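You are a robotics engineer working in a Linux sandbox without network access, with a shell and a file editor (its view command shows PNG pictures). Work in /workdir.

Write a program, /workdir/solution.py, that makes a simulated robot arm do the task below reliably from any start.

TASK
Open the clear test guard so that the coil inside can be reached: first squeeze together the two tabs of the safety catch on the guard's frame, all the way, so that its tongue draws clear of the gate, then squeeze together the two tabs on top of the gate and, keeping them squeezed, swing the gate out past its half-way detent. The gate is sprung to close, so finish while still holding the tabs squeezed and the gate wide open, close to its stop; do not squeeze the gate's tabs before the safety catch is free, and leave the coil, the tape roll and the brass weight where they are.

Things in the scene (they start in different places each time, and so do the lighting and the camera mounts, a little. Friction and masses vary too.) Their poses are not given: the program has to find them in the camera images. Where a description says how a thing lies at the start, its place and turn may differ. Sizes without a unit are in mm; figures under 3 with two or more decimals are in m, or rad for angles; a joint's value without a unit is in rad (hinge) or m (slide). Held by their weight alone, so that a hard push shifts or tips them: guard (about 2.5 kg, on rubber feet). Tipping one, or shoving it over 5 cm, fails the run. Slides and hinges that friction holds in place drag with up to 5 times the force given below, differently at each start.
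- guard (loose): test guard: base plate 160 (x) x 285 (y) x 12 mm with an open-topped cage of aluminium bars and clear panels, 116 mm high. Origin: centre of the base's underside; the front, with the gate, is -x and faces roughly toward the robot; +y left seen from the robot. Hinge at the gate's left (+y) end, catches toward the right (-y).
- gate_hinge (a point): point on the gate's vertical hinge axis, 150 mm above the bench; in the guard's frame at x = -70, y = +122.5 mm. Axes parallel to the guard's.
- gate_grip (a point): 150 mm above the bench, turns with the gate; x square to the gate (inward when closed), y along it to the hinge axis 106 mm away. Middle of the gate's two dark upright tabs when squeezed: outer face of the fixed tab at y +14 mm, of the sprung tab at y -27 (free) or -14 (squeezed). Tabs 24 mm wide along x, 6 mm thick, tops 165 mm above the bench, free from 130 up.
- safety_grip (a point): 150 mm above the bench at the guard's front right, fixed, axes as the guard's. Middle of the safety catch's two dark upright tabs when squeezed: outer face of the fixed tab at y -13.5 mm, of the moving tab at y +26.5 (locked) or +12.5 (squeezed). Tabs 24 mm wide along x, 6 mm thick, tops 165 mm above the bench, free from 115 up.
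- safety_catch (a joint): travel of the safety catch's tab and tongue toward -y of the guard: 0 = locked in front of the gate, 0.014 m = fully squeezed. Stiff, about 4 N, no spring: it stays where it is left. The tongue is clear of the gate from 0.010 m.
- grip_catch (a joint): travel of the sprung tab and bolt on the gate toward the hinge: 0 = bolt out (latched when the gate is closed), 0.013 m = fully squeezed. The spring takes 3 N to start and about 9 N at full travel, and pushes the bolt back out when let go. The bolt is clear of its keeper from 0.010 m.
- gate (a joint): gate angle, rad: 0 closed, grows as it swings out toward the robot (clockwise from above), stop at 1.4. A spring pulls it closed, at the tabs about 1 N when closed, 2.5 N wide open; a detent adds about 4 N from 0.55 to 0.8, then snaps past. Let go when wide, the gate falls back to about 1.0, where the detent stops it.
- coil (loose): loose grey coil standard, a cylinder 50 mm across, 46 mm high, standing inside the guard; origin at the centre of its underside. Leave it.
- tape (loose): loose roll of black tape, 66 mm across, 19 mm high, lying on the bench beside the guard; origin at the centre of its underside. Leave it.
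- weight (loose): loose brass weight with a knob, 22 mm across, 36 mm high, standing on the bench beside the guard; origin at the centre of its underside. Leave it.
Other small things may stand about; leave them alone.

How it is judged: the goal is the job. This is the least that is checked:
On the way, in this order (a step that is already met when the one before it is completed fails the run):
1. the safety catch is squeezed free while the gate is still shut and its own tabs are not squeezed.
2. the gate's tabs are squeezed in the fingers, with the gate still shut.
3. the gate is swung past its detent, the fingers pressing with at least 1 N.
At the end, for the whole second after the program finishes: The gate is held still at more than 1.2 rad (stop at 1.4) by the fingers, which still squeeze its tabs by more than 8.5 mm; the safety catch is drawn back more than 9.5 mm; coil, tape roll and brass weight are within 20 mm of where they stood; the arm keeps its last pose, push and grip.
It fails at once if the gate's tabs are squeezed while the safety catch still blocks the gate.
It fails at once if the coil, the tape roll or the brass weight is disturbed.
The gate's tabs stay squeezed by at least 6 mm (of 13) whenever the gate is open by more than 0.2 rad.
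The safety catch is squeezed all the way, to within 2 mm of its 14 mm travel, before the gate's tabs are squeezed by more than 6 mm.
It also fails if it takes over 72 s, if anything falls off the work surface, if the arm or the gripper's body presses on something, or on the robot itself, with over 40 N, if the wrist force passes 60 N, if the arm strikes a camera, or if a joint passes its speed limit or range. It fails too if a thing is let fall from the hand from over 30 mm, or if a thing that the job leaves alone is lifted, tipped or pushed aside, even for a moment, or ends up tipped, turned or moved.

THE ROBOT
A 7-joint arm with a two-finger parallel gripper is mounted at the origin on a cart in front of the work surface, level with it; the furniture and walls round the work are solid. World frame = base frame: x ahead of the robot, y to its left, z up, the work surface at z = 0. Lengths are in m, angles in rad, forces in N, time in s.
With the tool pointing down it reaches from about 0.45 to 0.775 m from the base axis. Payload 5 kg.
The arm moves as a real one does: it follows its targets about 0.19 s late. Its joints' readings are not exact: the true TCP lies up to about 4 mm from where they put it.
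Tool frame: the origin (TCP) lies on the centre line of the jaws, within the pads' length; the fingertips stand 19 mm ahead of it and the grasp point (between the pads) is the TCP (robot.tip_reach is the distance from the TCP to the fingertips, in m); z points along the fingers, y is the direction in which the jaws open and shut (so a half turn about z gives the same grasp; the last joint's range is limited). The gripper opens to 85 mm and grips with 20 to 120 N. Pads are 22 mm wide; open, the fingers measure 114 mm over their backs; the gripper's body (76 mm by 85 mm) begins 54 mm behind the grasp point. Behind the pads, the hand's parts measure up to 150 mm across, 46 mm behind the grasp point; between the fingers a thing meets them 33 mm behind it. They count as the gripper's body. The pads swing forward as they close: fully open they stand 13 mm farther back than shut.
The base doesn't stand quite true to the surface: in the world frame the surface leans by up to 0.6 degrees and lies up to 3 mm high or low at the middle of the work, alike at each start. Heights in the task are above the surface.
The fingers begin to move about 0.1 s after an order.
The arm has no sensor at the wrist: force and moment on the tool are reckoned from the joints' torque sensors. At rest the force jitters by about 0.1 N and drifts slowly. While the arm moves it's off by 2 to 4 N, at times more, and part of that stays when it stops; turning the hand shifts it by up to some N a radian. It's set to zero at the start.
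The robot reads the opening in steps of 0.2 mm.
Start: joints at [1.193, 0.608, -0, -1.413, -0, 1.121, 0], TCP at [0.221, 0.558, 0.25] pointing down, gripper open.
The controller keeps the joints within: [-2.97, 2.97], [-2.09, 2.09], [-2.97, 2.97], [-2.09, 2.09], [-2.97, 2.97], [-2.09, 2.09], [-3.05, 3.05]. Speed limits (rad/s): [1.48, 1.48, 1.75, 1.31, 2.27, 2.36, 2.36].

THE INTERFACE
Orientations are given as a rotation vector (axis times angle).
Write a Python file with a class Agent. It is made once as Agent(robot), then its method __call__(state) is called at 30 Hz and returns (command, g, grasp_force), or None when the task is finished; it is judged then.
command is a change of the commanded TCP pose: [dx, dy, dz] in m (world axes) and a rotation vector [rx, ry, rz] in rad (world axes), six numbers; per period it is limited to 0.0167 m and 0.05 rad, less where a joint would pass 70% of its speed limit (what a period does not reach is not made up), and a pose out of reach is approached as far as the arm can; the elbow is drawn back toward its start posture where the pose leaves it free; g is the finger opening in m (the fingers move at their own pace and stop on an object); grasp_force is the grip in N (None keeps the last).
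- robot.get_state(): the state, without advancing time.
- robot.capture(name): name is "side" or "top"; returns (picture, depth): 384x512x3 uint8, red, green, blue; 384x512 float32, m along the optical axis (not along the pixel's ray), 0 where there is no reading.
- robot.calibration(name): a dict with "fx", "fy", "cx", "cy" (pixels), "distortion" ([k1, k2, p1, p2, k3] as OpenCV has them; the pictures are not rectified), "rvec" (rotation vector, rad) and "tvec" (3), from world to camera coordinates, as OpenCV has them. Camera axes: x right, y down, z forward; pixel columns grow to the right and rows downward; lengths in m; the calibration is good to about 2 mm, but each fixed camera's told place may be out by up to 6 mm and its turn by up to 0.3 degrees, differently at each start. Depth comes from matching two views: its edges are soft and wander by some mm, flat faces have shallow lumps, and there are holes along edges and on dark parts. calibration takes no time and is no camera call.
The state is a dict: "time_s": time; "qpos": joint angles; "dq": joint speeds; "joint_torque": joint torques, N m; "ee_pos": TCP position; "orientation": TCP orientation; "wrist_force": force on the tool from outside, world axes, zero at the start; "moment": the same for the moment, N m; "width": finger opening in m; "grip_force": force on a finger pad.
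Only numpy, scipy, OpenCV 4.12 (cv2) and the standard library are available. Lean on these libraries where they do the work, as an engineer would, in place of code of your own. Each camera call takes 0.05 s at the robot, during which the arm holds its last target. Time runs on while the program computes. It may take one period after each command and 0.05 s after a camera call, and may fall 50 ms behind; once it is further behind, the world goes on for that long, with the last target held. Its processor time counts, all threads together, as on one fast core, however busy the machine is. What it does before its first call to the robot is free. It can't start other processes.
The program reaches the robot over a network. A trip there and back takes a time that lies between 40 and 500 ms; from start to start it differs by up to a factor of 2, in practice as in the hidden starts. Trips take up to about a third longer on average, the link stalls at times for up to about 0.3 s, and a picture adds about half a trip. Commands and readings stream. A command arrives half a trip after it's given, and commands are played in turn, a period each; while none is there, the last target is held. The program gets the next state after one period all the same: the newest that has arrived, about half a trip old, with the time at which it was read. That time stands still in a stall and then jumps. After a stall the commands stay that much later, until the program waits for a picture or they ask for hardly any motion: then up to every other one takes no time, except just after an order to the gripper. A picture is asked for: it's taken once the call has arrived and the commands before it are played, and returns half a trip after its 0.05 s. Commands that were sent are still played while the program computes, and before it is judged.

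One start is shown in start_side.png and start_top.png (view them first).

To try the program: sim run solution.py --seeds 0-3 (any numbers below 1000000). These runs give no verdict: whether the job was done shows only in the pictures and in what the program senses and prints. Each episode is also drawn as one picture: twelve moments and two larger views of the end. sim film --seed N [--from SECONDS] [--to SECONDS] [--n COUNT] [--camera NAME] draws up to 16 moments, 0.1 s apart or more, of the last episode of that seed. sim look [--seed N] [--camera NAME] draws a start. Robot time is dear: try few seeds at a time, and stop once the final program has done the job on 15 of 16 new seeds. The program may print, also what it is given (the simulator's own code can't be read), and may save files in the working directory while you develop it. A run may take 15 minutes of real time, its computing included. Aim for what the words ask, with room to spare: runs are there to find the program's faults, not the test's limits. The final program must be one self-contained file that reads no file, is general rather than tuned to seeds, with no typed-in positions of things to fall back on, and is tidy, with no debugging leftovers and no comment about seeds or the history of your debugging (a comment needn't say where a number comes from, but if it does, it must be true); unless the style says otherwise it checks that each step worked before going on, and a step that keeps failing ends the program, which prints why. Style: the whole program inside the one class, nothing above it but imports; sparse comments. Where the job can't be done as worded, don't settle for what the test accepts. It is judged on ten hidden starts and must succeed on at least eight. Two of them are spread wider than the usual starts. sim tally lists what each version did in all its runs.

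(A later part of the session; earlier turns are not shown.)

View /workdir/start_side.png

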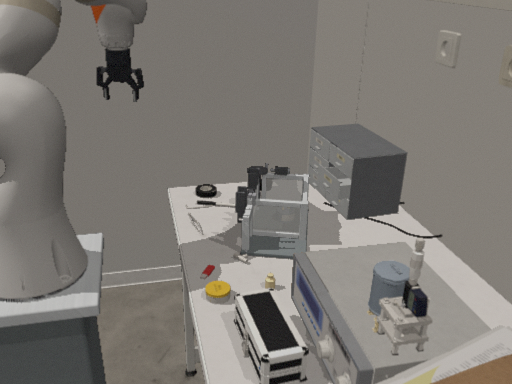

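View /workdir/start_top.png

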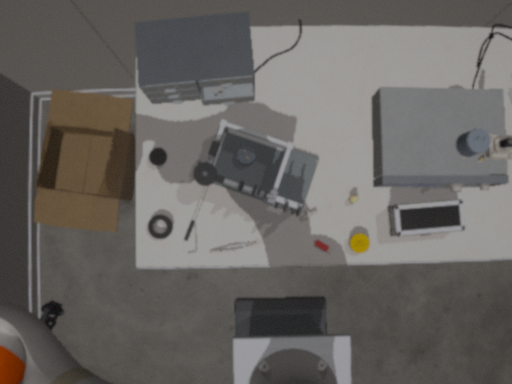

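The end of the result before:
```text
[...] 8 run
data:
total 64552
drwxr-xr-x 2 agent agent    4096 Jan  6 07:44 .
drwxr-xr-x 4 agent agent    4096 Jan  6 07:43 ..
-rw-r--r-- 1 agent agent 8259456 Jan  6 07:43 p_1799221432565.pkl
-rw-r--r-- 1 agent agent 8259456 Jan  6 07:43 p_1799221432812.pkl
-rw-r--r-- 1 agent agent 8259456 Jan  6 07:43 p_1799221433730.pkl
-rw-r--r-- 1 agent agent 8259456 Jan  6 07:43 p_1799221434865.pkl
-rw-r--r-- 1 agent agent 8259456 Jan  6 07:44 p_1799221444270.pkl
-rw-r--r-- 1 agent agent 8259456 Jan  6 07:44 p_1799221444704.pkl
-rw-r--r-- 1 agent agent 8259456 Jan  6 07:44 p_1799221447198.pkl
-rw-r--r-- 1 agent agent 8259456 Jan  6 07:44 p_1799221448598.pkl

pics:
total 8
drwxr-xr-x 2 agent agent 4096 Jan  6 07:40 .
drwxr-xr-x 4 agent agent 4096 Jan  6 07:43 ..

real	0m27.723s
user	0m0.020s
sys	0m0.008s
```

```bash
cd /workdir; cat > v.py <<'E'
import pickle,glob,numpy as np,cv2
from scipy.spatial.transform import Rotation as R
D=[pickle.load(open(f,'rb')) for f in sorted(glob.glob('data/p_*.pkl'))]
for i,d in enumerate(D):
    print(i,d['top_cal']['tvec'],[(-R.from_rotvec(d[n+'_cal']['rvec']).inv().apply(d[n+'_cal']['tvec'])).round(3) for n in('top','side')])
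for n,(x0,y0) in(('top',(150,60)),('side',(170,110))):
    T=[cv2.resize(np.mean([c[0] for c in d[n]],0).astype('u1')[y0:y0+200,x0:x0+220,::-1],None,fx=2.2,fy=2.2,interpolation=cv2.INTER_CUBIC) for d in D]
    cv2.imwrite('m_%s.png'%n,np.vstack([np.hstack(T[:4]),np.hstack(T[4:8])]))
E
python3 v.py; sim look --seed 0; sim look --seed 0 --camera foo; ls pics
```

View /workdir/m_top.png

View /workdir/m_side.png

```text
0 [0.09185824 0.52846951 1.40456653] [array([0.43 , 0.082, 1.438]), array([ 0.231, -1.085,  0.667])]
1 [0.09672086 0.55062934 1.37665731] [array([0.429, 0.101, 1.419]), array([ 0.232, -1.082,  0.653])]
2 [0.09022284 0.51421856 1.38573759] [array([0.428, 0.09 , 1.415]), array([ 0.249, -1.077,  0.676])]
3 [0.10185908 0.53170749 1.40318977] [array([0.414, 0.083, 1.443]), array([ 0.254, -1.083,  0.671])]
4 [0.09381853 0.55176592 1.36806254] [array([0.431, 0.089, 1.411]), array([ 0.238, -1.076,  0.676])]
5 [0.09299928 0.53816977 1.3964713 ] [array([0.405, 0.089, 1.441]), array([ 0.26 , -1.088,  0.662])]
6 [0.0631663  0.53032553 1.40332909] [array([0.413, 0.07 , 1.442]), array([ 0.234, -1.088,  0.677])]
7 [0.06821419 0.52501725 1.38062441] [array([0.43 , 0.099, 1.411]), array([ 0.234, -1.101,  0.647])]
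picture: /workdir/pics/look_1.png
look_1.png
refused: cameras: side, top
```

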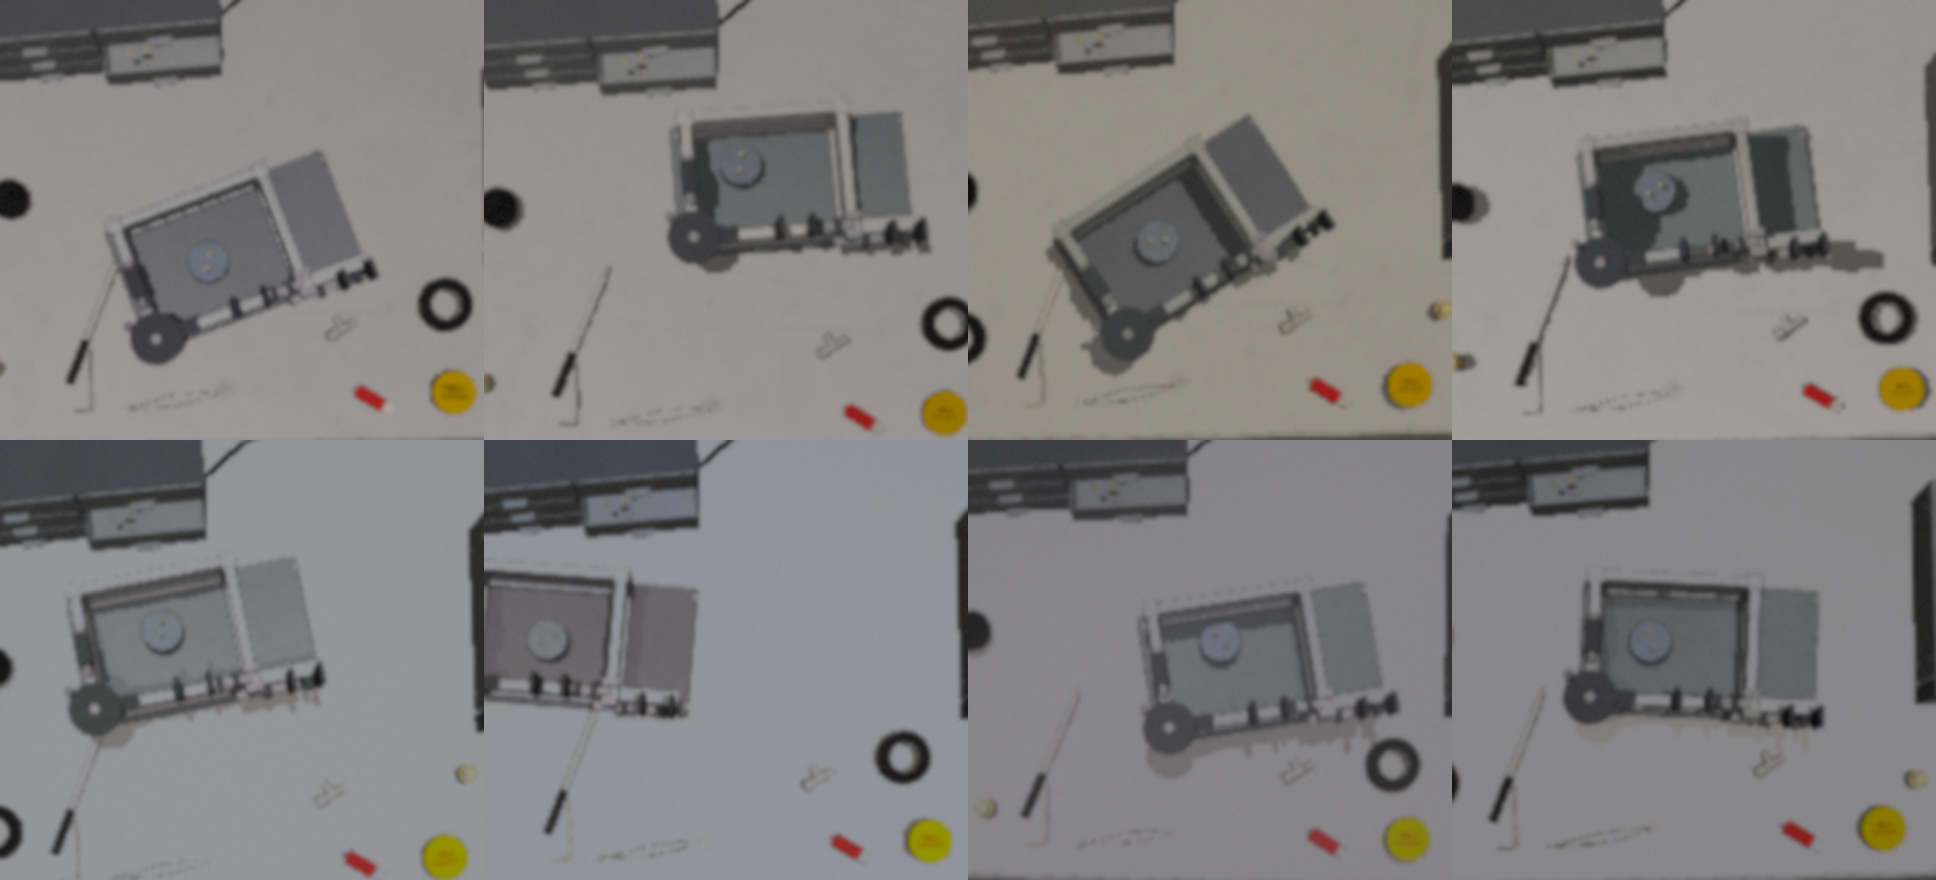

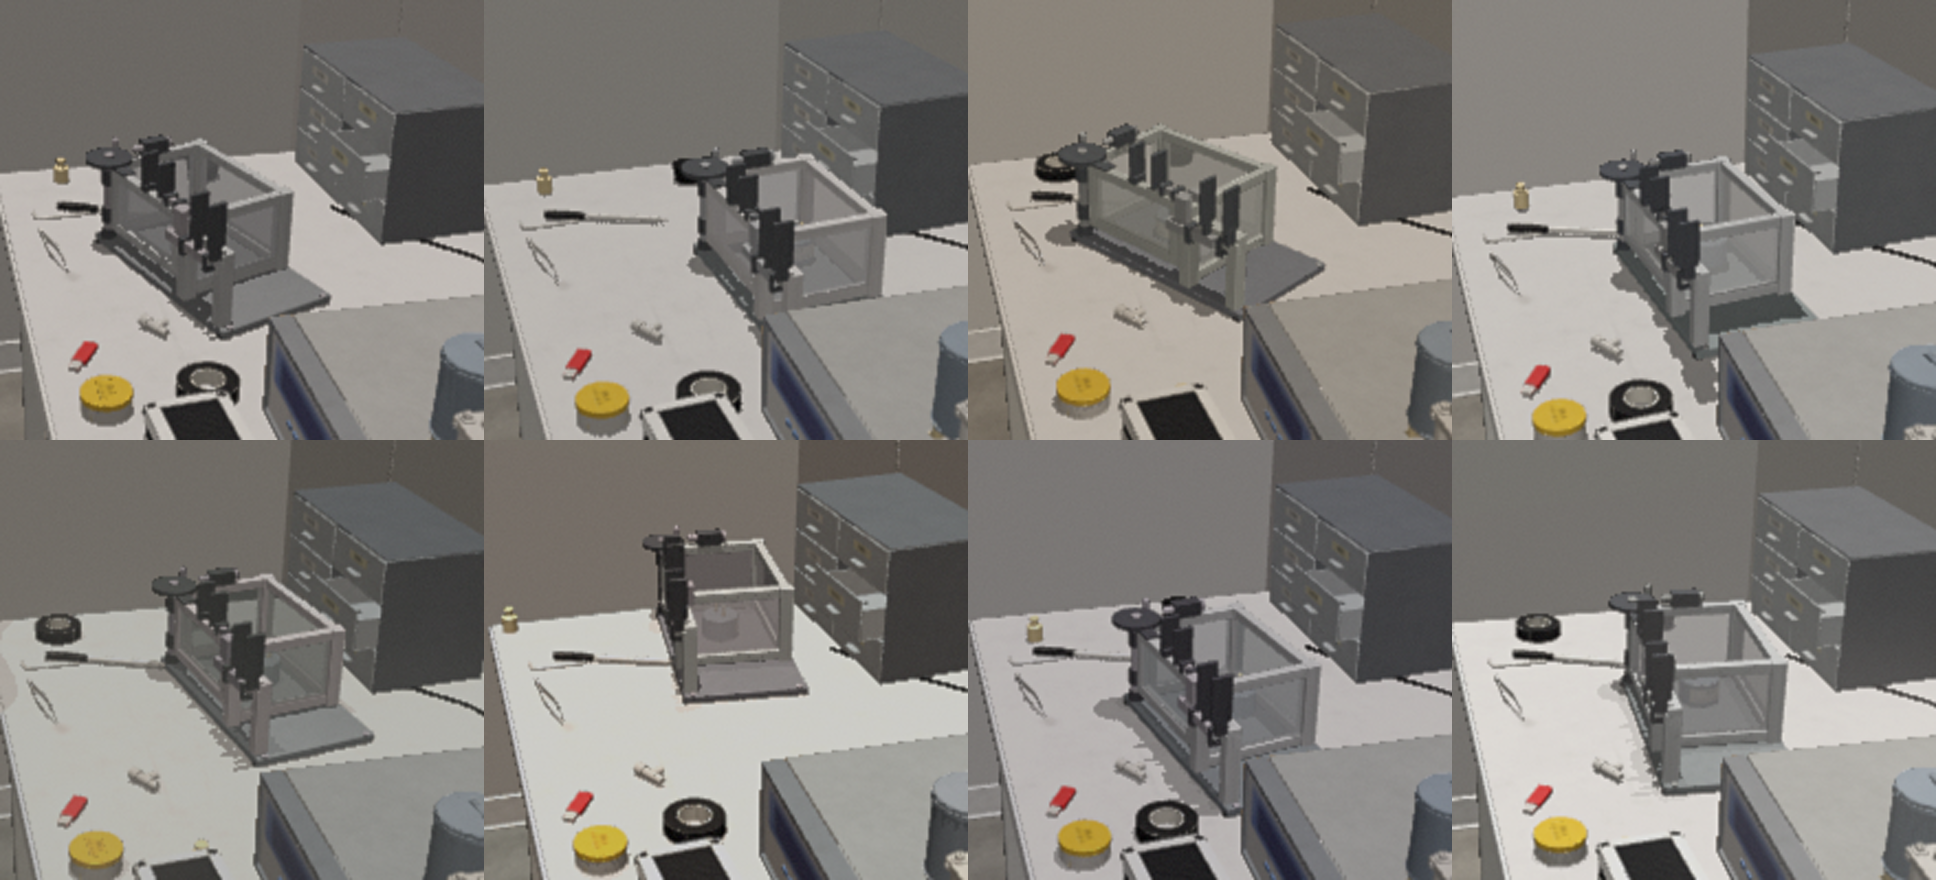

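```bash
cd /workdir; cat > c.py <<'E'
import pickle,glob,numpy as np,cv2
from scipy.spatial.transform import Rotation as R
D=[pickle.load(open(f,'rb')) for f in sorted(glob.glob('data/p_*.pkl'))]
def KK(c): return np.array([[c['fx'],0,c['cx']],[0,c['fy'],c['cy']],[0,0,1]])
def cloud(dep,c):
    v,u=np.mgrid[:384,:512]
    n=cv2.undistortPoints(np.stack([u,v],-1).reshape(-1,1,2).astype('f8'),KK(c),c['distortion']).reshape(384,512,2)
    p=np.dstack([n,np.ones((384,512))])*dep[...,None]
    return (p-c['tvec'])@R.from_rotvec(c['rvec']).as_matrix()
def proj(P,c): return cv2.projectPoints(np.asarray(P,'f8').reshape(-1,3),c['rvec'],c['tvec'],KK(c),c['distortion'])[0].reshape(-1,2)
E
cat > v.py <<'E'
from c import *
for n,(x0,y0) in(('top',(150,60)),('side',(170,110))):
    T=[]
    for d in D:
        dep=d[n][0][1];P=cloud(dep,d[n+'_cal'])
        im=cv2.applyColorMap(np.clip((P[...,2]+.02)/.2*255,0,255).astype('u1'),cv2.COLORMAP_TURBO);im[dep==0]=0
        T.append(cv2.resize(im[y0:y0+200,x0:x0+220],None,fx=2.2,fy=2.2,interpolation=cv2.INTER_NEAREST))
        a,b=d[n][0][1],d[n][1][1];m=(a>0)&(b>0);print(n,np.median(abs(a-b)[m]),np.std(d[n][0][0].astype(float)-d[n][1][0]))
    cv2.imwrite('m_%s.png'%n,np.vstack([np.hstack(T[:4]),np.hstack(T[4:8])]))
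E
python3 v.py
```

View /workdir/m_top.png

View /workdir/m_side.png

View /workdir/pics/look_1.png

```text
top 0.0042943954 2.1208003666816198
top 0.0041894913 2.0886402629819285
top 0.004238844 2.0901173235442987
top 0.004283428 2.1610562917455636
top 0.004237652 2.120356057753048
top 0.0042994022 2.1858639789607666
top 0.0042874813 2.2163260664241577
top 0.004196644 2.3385997360615627
side 0.003524363 2.1697692246085576
side 0.0035545826 2.1109323610917197
side 0.0035440922 2.0743693770354517
side 0.0035636723 2.001961891851639
side 0.0036028624 2.1762577883202185
side 0.003581643 2.191498137682168
side 0.0035774708 2.168158758136093
side 0.0035723448 2.043023674270716
```

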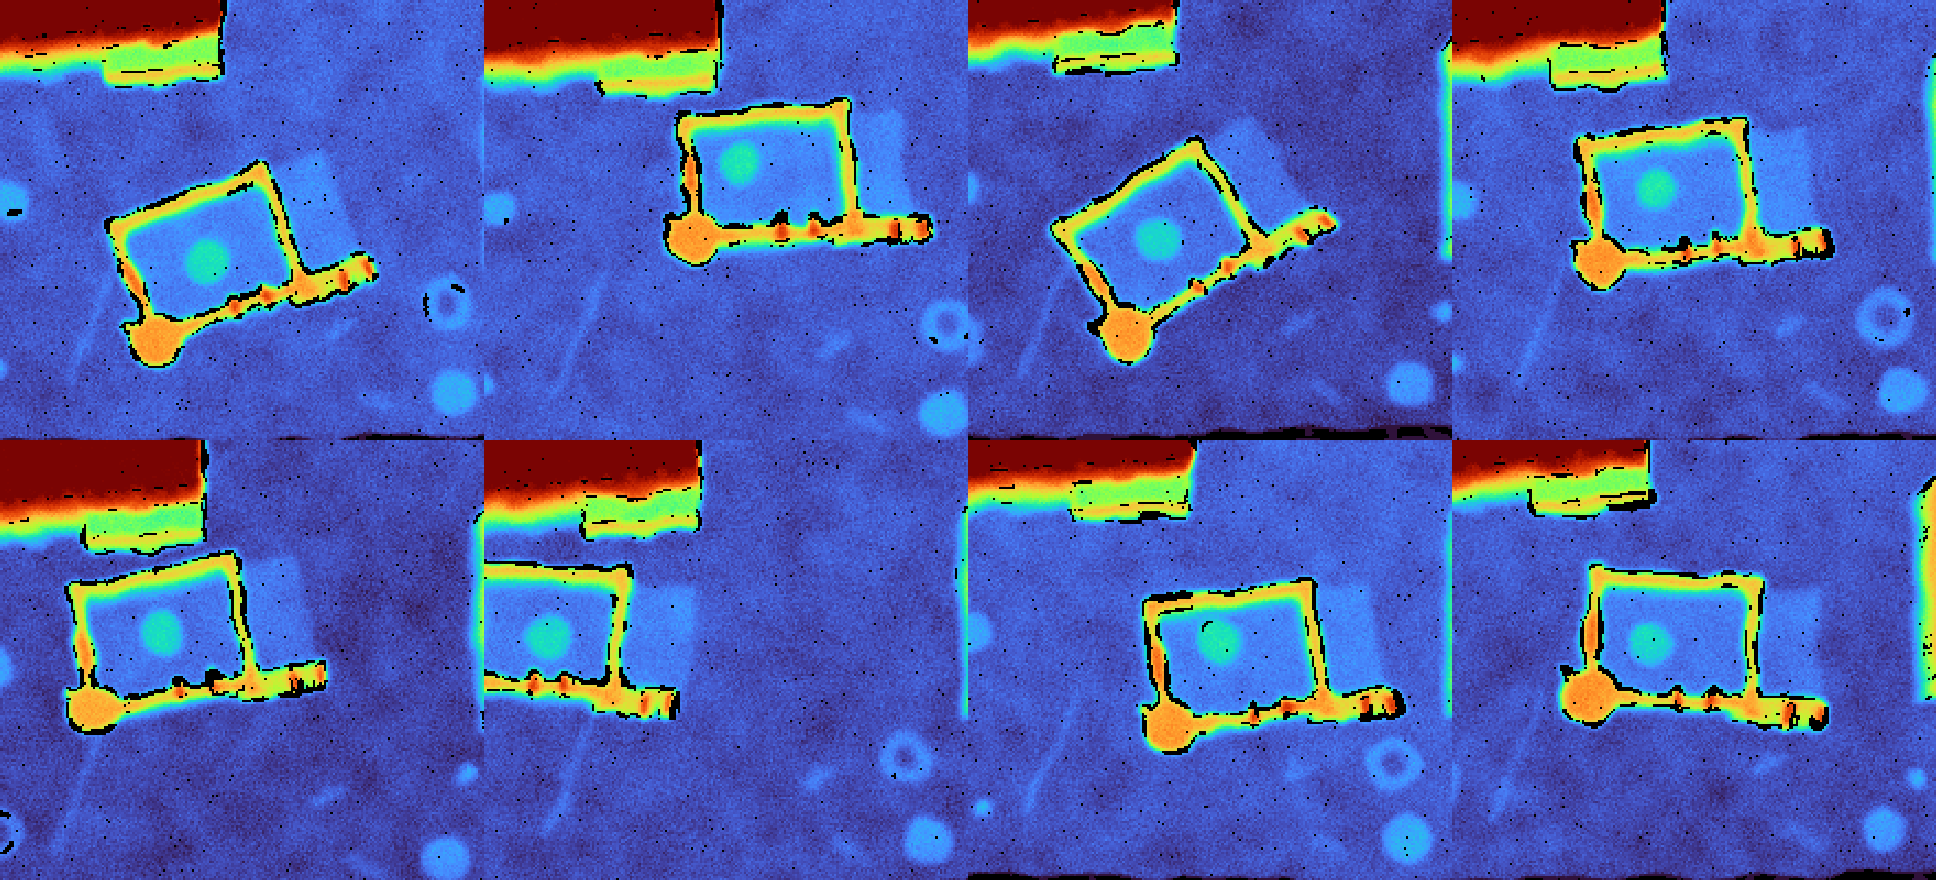

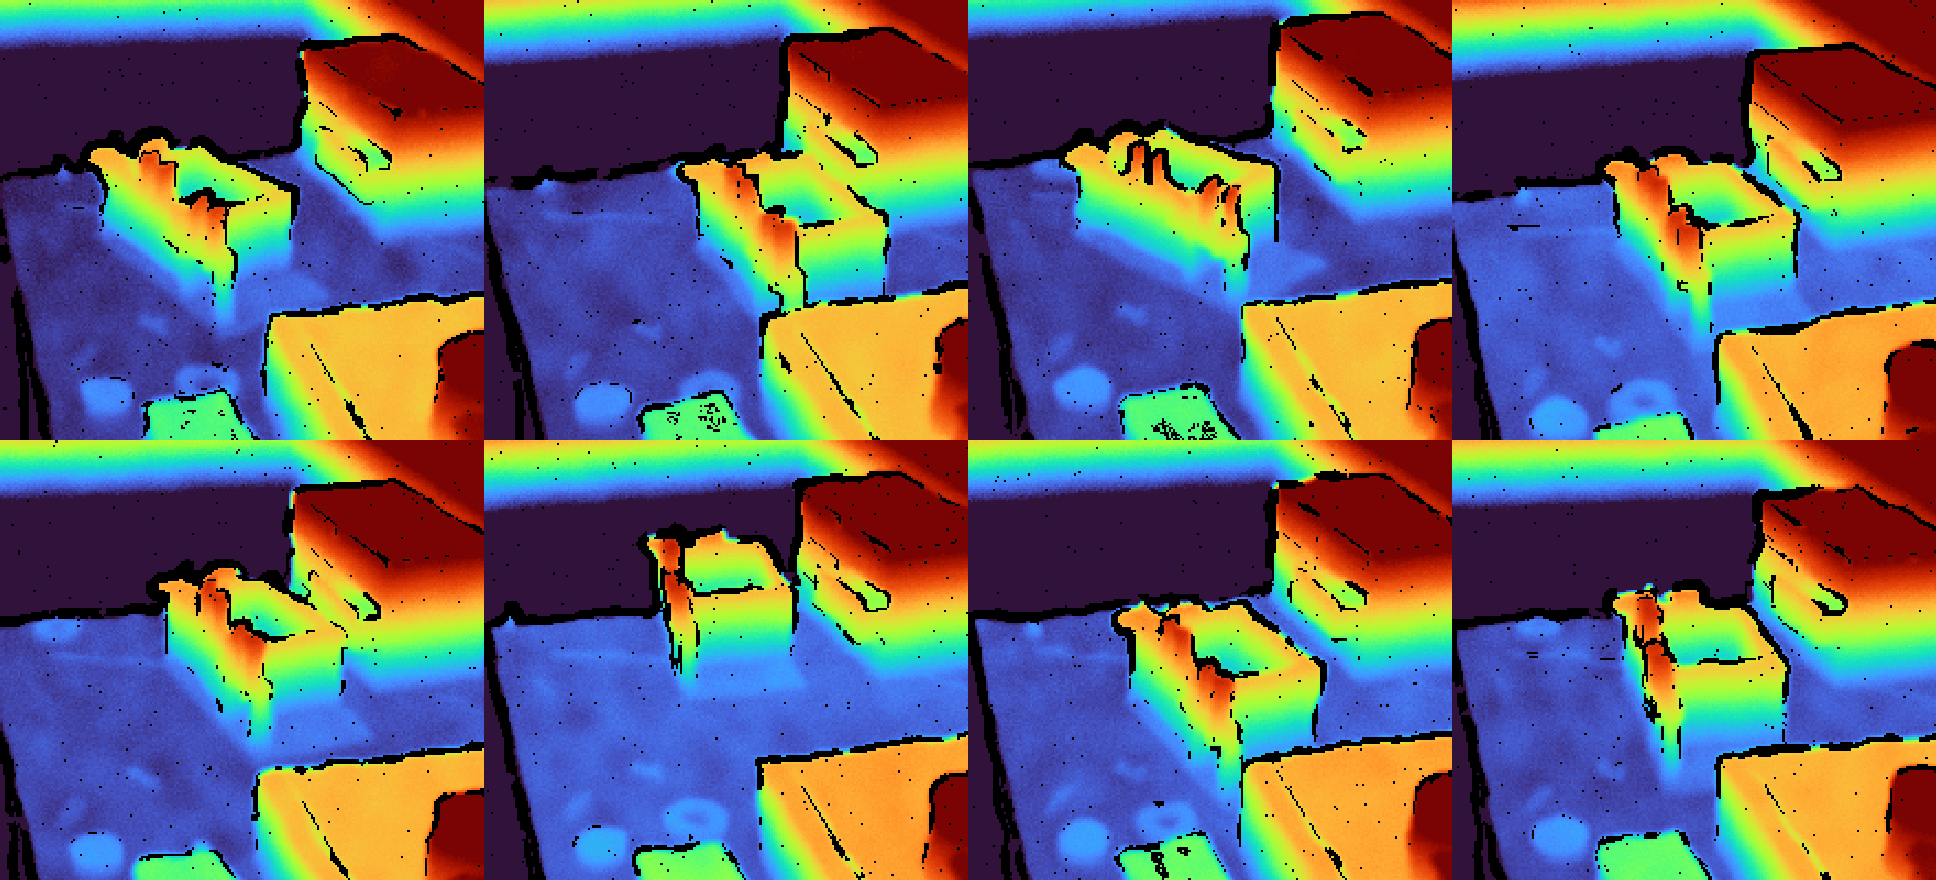

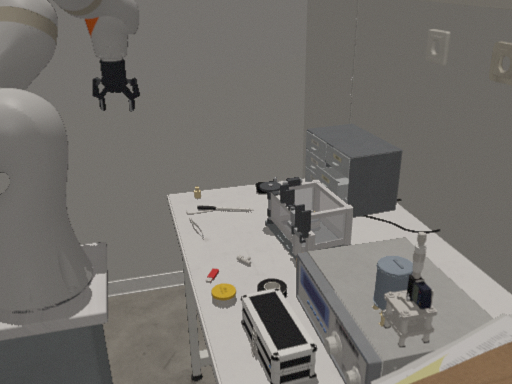

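```bash
cd /workdir; cat >> c.py <<'E'
def rot(a): return np.array([[np.cos(a),-np.sin(a)],[np.sin(a),np.cos(a)]])
def med(fr):
    d=np.array([f[1] for f in fr]);n=(d>0).sum(0)
    return np.where(n>0,d.sum(0)/np.maximum(n,1),0)
def gray(fr): return np.mean([f[0] for f in fr],(0,3)).astype('f4')
def plane(P,dep):
    m=(dep>0)&(abs(P[...,2])<.02)&(P[...,0]>.45)&(P[...,0]<.95)&(abs(P[...,1])<.4)
    Q=P[m];w=np.ones(len(Q),bool)
    for t in(.01,.007,.006):
        c=np.linalg.lstsq(np.c_[Q[w,:2],np.ones(w.sum())],Q[w,2],rcond=None)[0];w=abs(Q[:,2]-Q[:,:2]@c[:2]-c[2])<t
    return c
E
cat > v.py <<'E'
from c import *
from scipy.optimize import least_squares
from scipy.spatial import cKDTree
seg=[((-.07,.1225),(-.07,-.14)),((.07,.1225),(.07,-.06)),((-.07,.1225),(.07,.1225)),((-.07,-.06),(.07,-.06))]
M=np.vstack([np.linspace(a,b,40) for a,b in seg])
out=[];poses=[]
for d in D:
    c=d['top_cal'];dep=med(d['top']);P=cloud(dep,c);pl=plane(P,dep)
    h=P[...,2]-P[...,:2]@pl[:2]-pl[2]
    Q=P[(h>.1)&(h<.17)&(dep>0)&(P[...,0]>.4)&(P[...,0]<.85)&(abs(P[...,1]-.05)<.3)][:,:2]
    t=cKDTree(Q);best=None
    S=[(np.minimum(t.query(M[::4]@rot(a).T+[x,y])[0],.03).sum(),x,y,a) for a in np.arange(-.6,.7,.1) for x in np.arange(.55,.8,.02) for y in np.arange(-.1,.25,.02)]
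    p=np.array(min(S)[1:])
    tm=cKDTree(np.vstack([np.linspace(a,b,400) for a,b in seg]))
    r=least_squares(lambda p:tm.query((Q-p[:2])@rot(p[2]))[0],p,loss='cauchy',f_scale=.01);p=r.x
    print(p.round(4),pl.round(4),(pl@[p[0],p[1],1]).round(4));poses.append((p,pl))
    g=np.mean([f[0] for f in d['top']],0).astype('f4')
    X,Y=np.meshgrid(np.arange(.12,-.12,-.0005),np.arange(.18,-.18,-.0005),indexing='ij')
    W=np.stack([X,Y],-1)@rot(p[2]).T+p[:2]
    uv=proj(np.dstack([W,W@pl[:2]+pl[2]+.16]),c).reshape(*X.shape,2).astype('f4')
    out.append(cv2.remap(g,uv,None,cv2.INTER_CUBIC)[...,::-1]*1.5)
pickle.dump(poses,open('data/poses.pkl','wb'))
out.append(np.mean(out,0))
cv2.imwrite('m.png',np.vstack([np.hstack(out[i:i+3]) for i in(0,3,6)]))
E
python3 v.py
```

View /workdir/m.png

```text
[0.5719 0.0726 0.3334] [ 0.0041 -0.0044 -0.0013] 0.0007
[6.766e-01 2.000e-04 6.420e-02] [ 0.0051 -0.0007 -0.0025] 0.0009
[0.5829 0.0855 0.5514] [ 0.0044  0.0041 -0.0076] -0.0046
[0.6387 0.0587 0.085 ] [ 0.0082  0.0025 -0.0057] -0.0003
[0.6598 0.1117 0.1265] [ 0.0052  0.0008 -0.0087] -0.0052
[ 0.6512  0.2404 -0.1453] [ 0.0065  0.0014 -0.0066] -0.0021
[ 0.6102 -0.0045  0.1565] [ 0.0059 -0.0043 -0.0028] 0.0008
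[ 0.6171  0.0353 -0.0642] [ 0.0117  0.0004 -0.0096] -0.0024
[ WARN:0@3.003] global loadsave.cpp:1063 imwrite_ Unsupported depth image for selected encoder is fallbacked to CV_8U.
```

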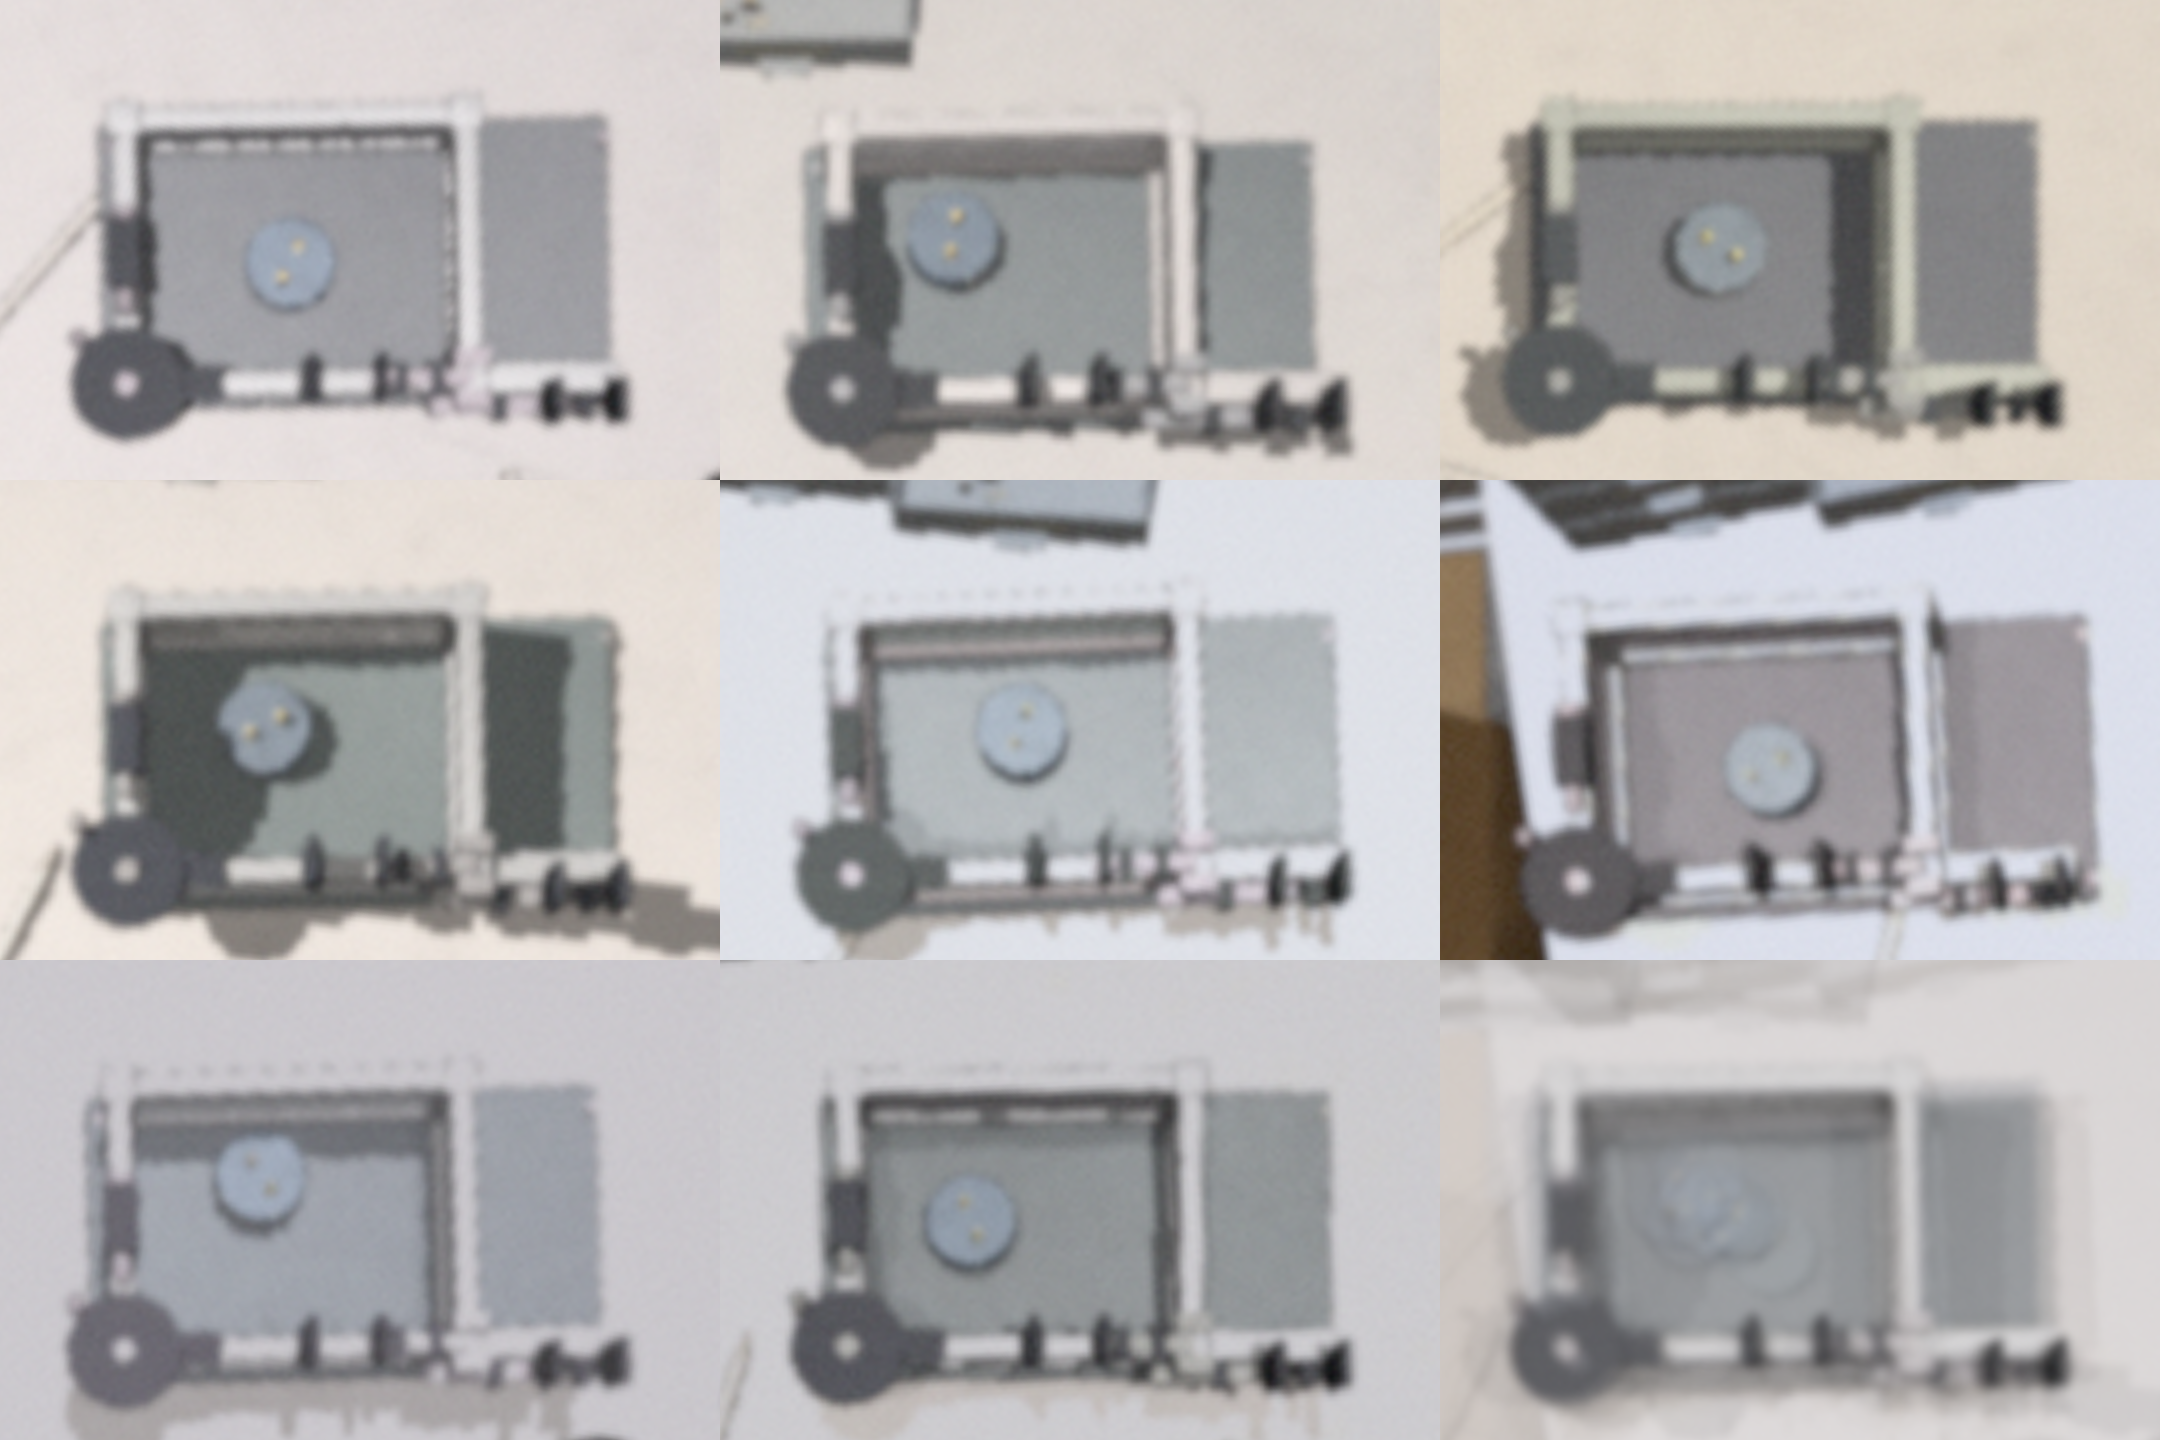

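```bash
cd /workdir; cat > v.py <<'E'
from c import *
poses=pickle.load(open('data/poses.pkl','rb'))
out=[]
for i in(0,2,5,6):
    d=D[i];p,pl=poses[i];c=d['side_cal']
    u=proj([*(rot(p[2])@[-.06,0]+p[:2]),.13],c)[0].astype(int)
    g=np.mean([f[0] for f in d['side']],0)[u[1]-40:u[1]+50,u[0]-55:u[0]+55,::-1]
    out.append(cv2.resize(np.clip(g*1.5,0,255).astype('u1'),None,fx=8,fy=8,interpolation=cv2.INTER_CUBIC))
cv2.imwrite('m.png',np.vstack([np.hstack(out[i:i+2]) for i in(0,2)]))
g=np.mean([f[0] for f in D[0]['side']],0)[30:120,70:170,::-1]
cv2.imwrite('m2.png',cv2.resize(np.clip(g*2,0,255).astype('u1'),None,fx=8,fy=8,interpolation=cv2.INTER_CUBIC))
E
python3 v.py
```

View /workdir/m.png

View /workdir/m2.png

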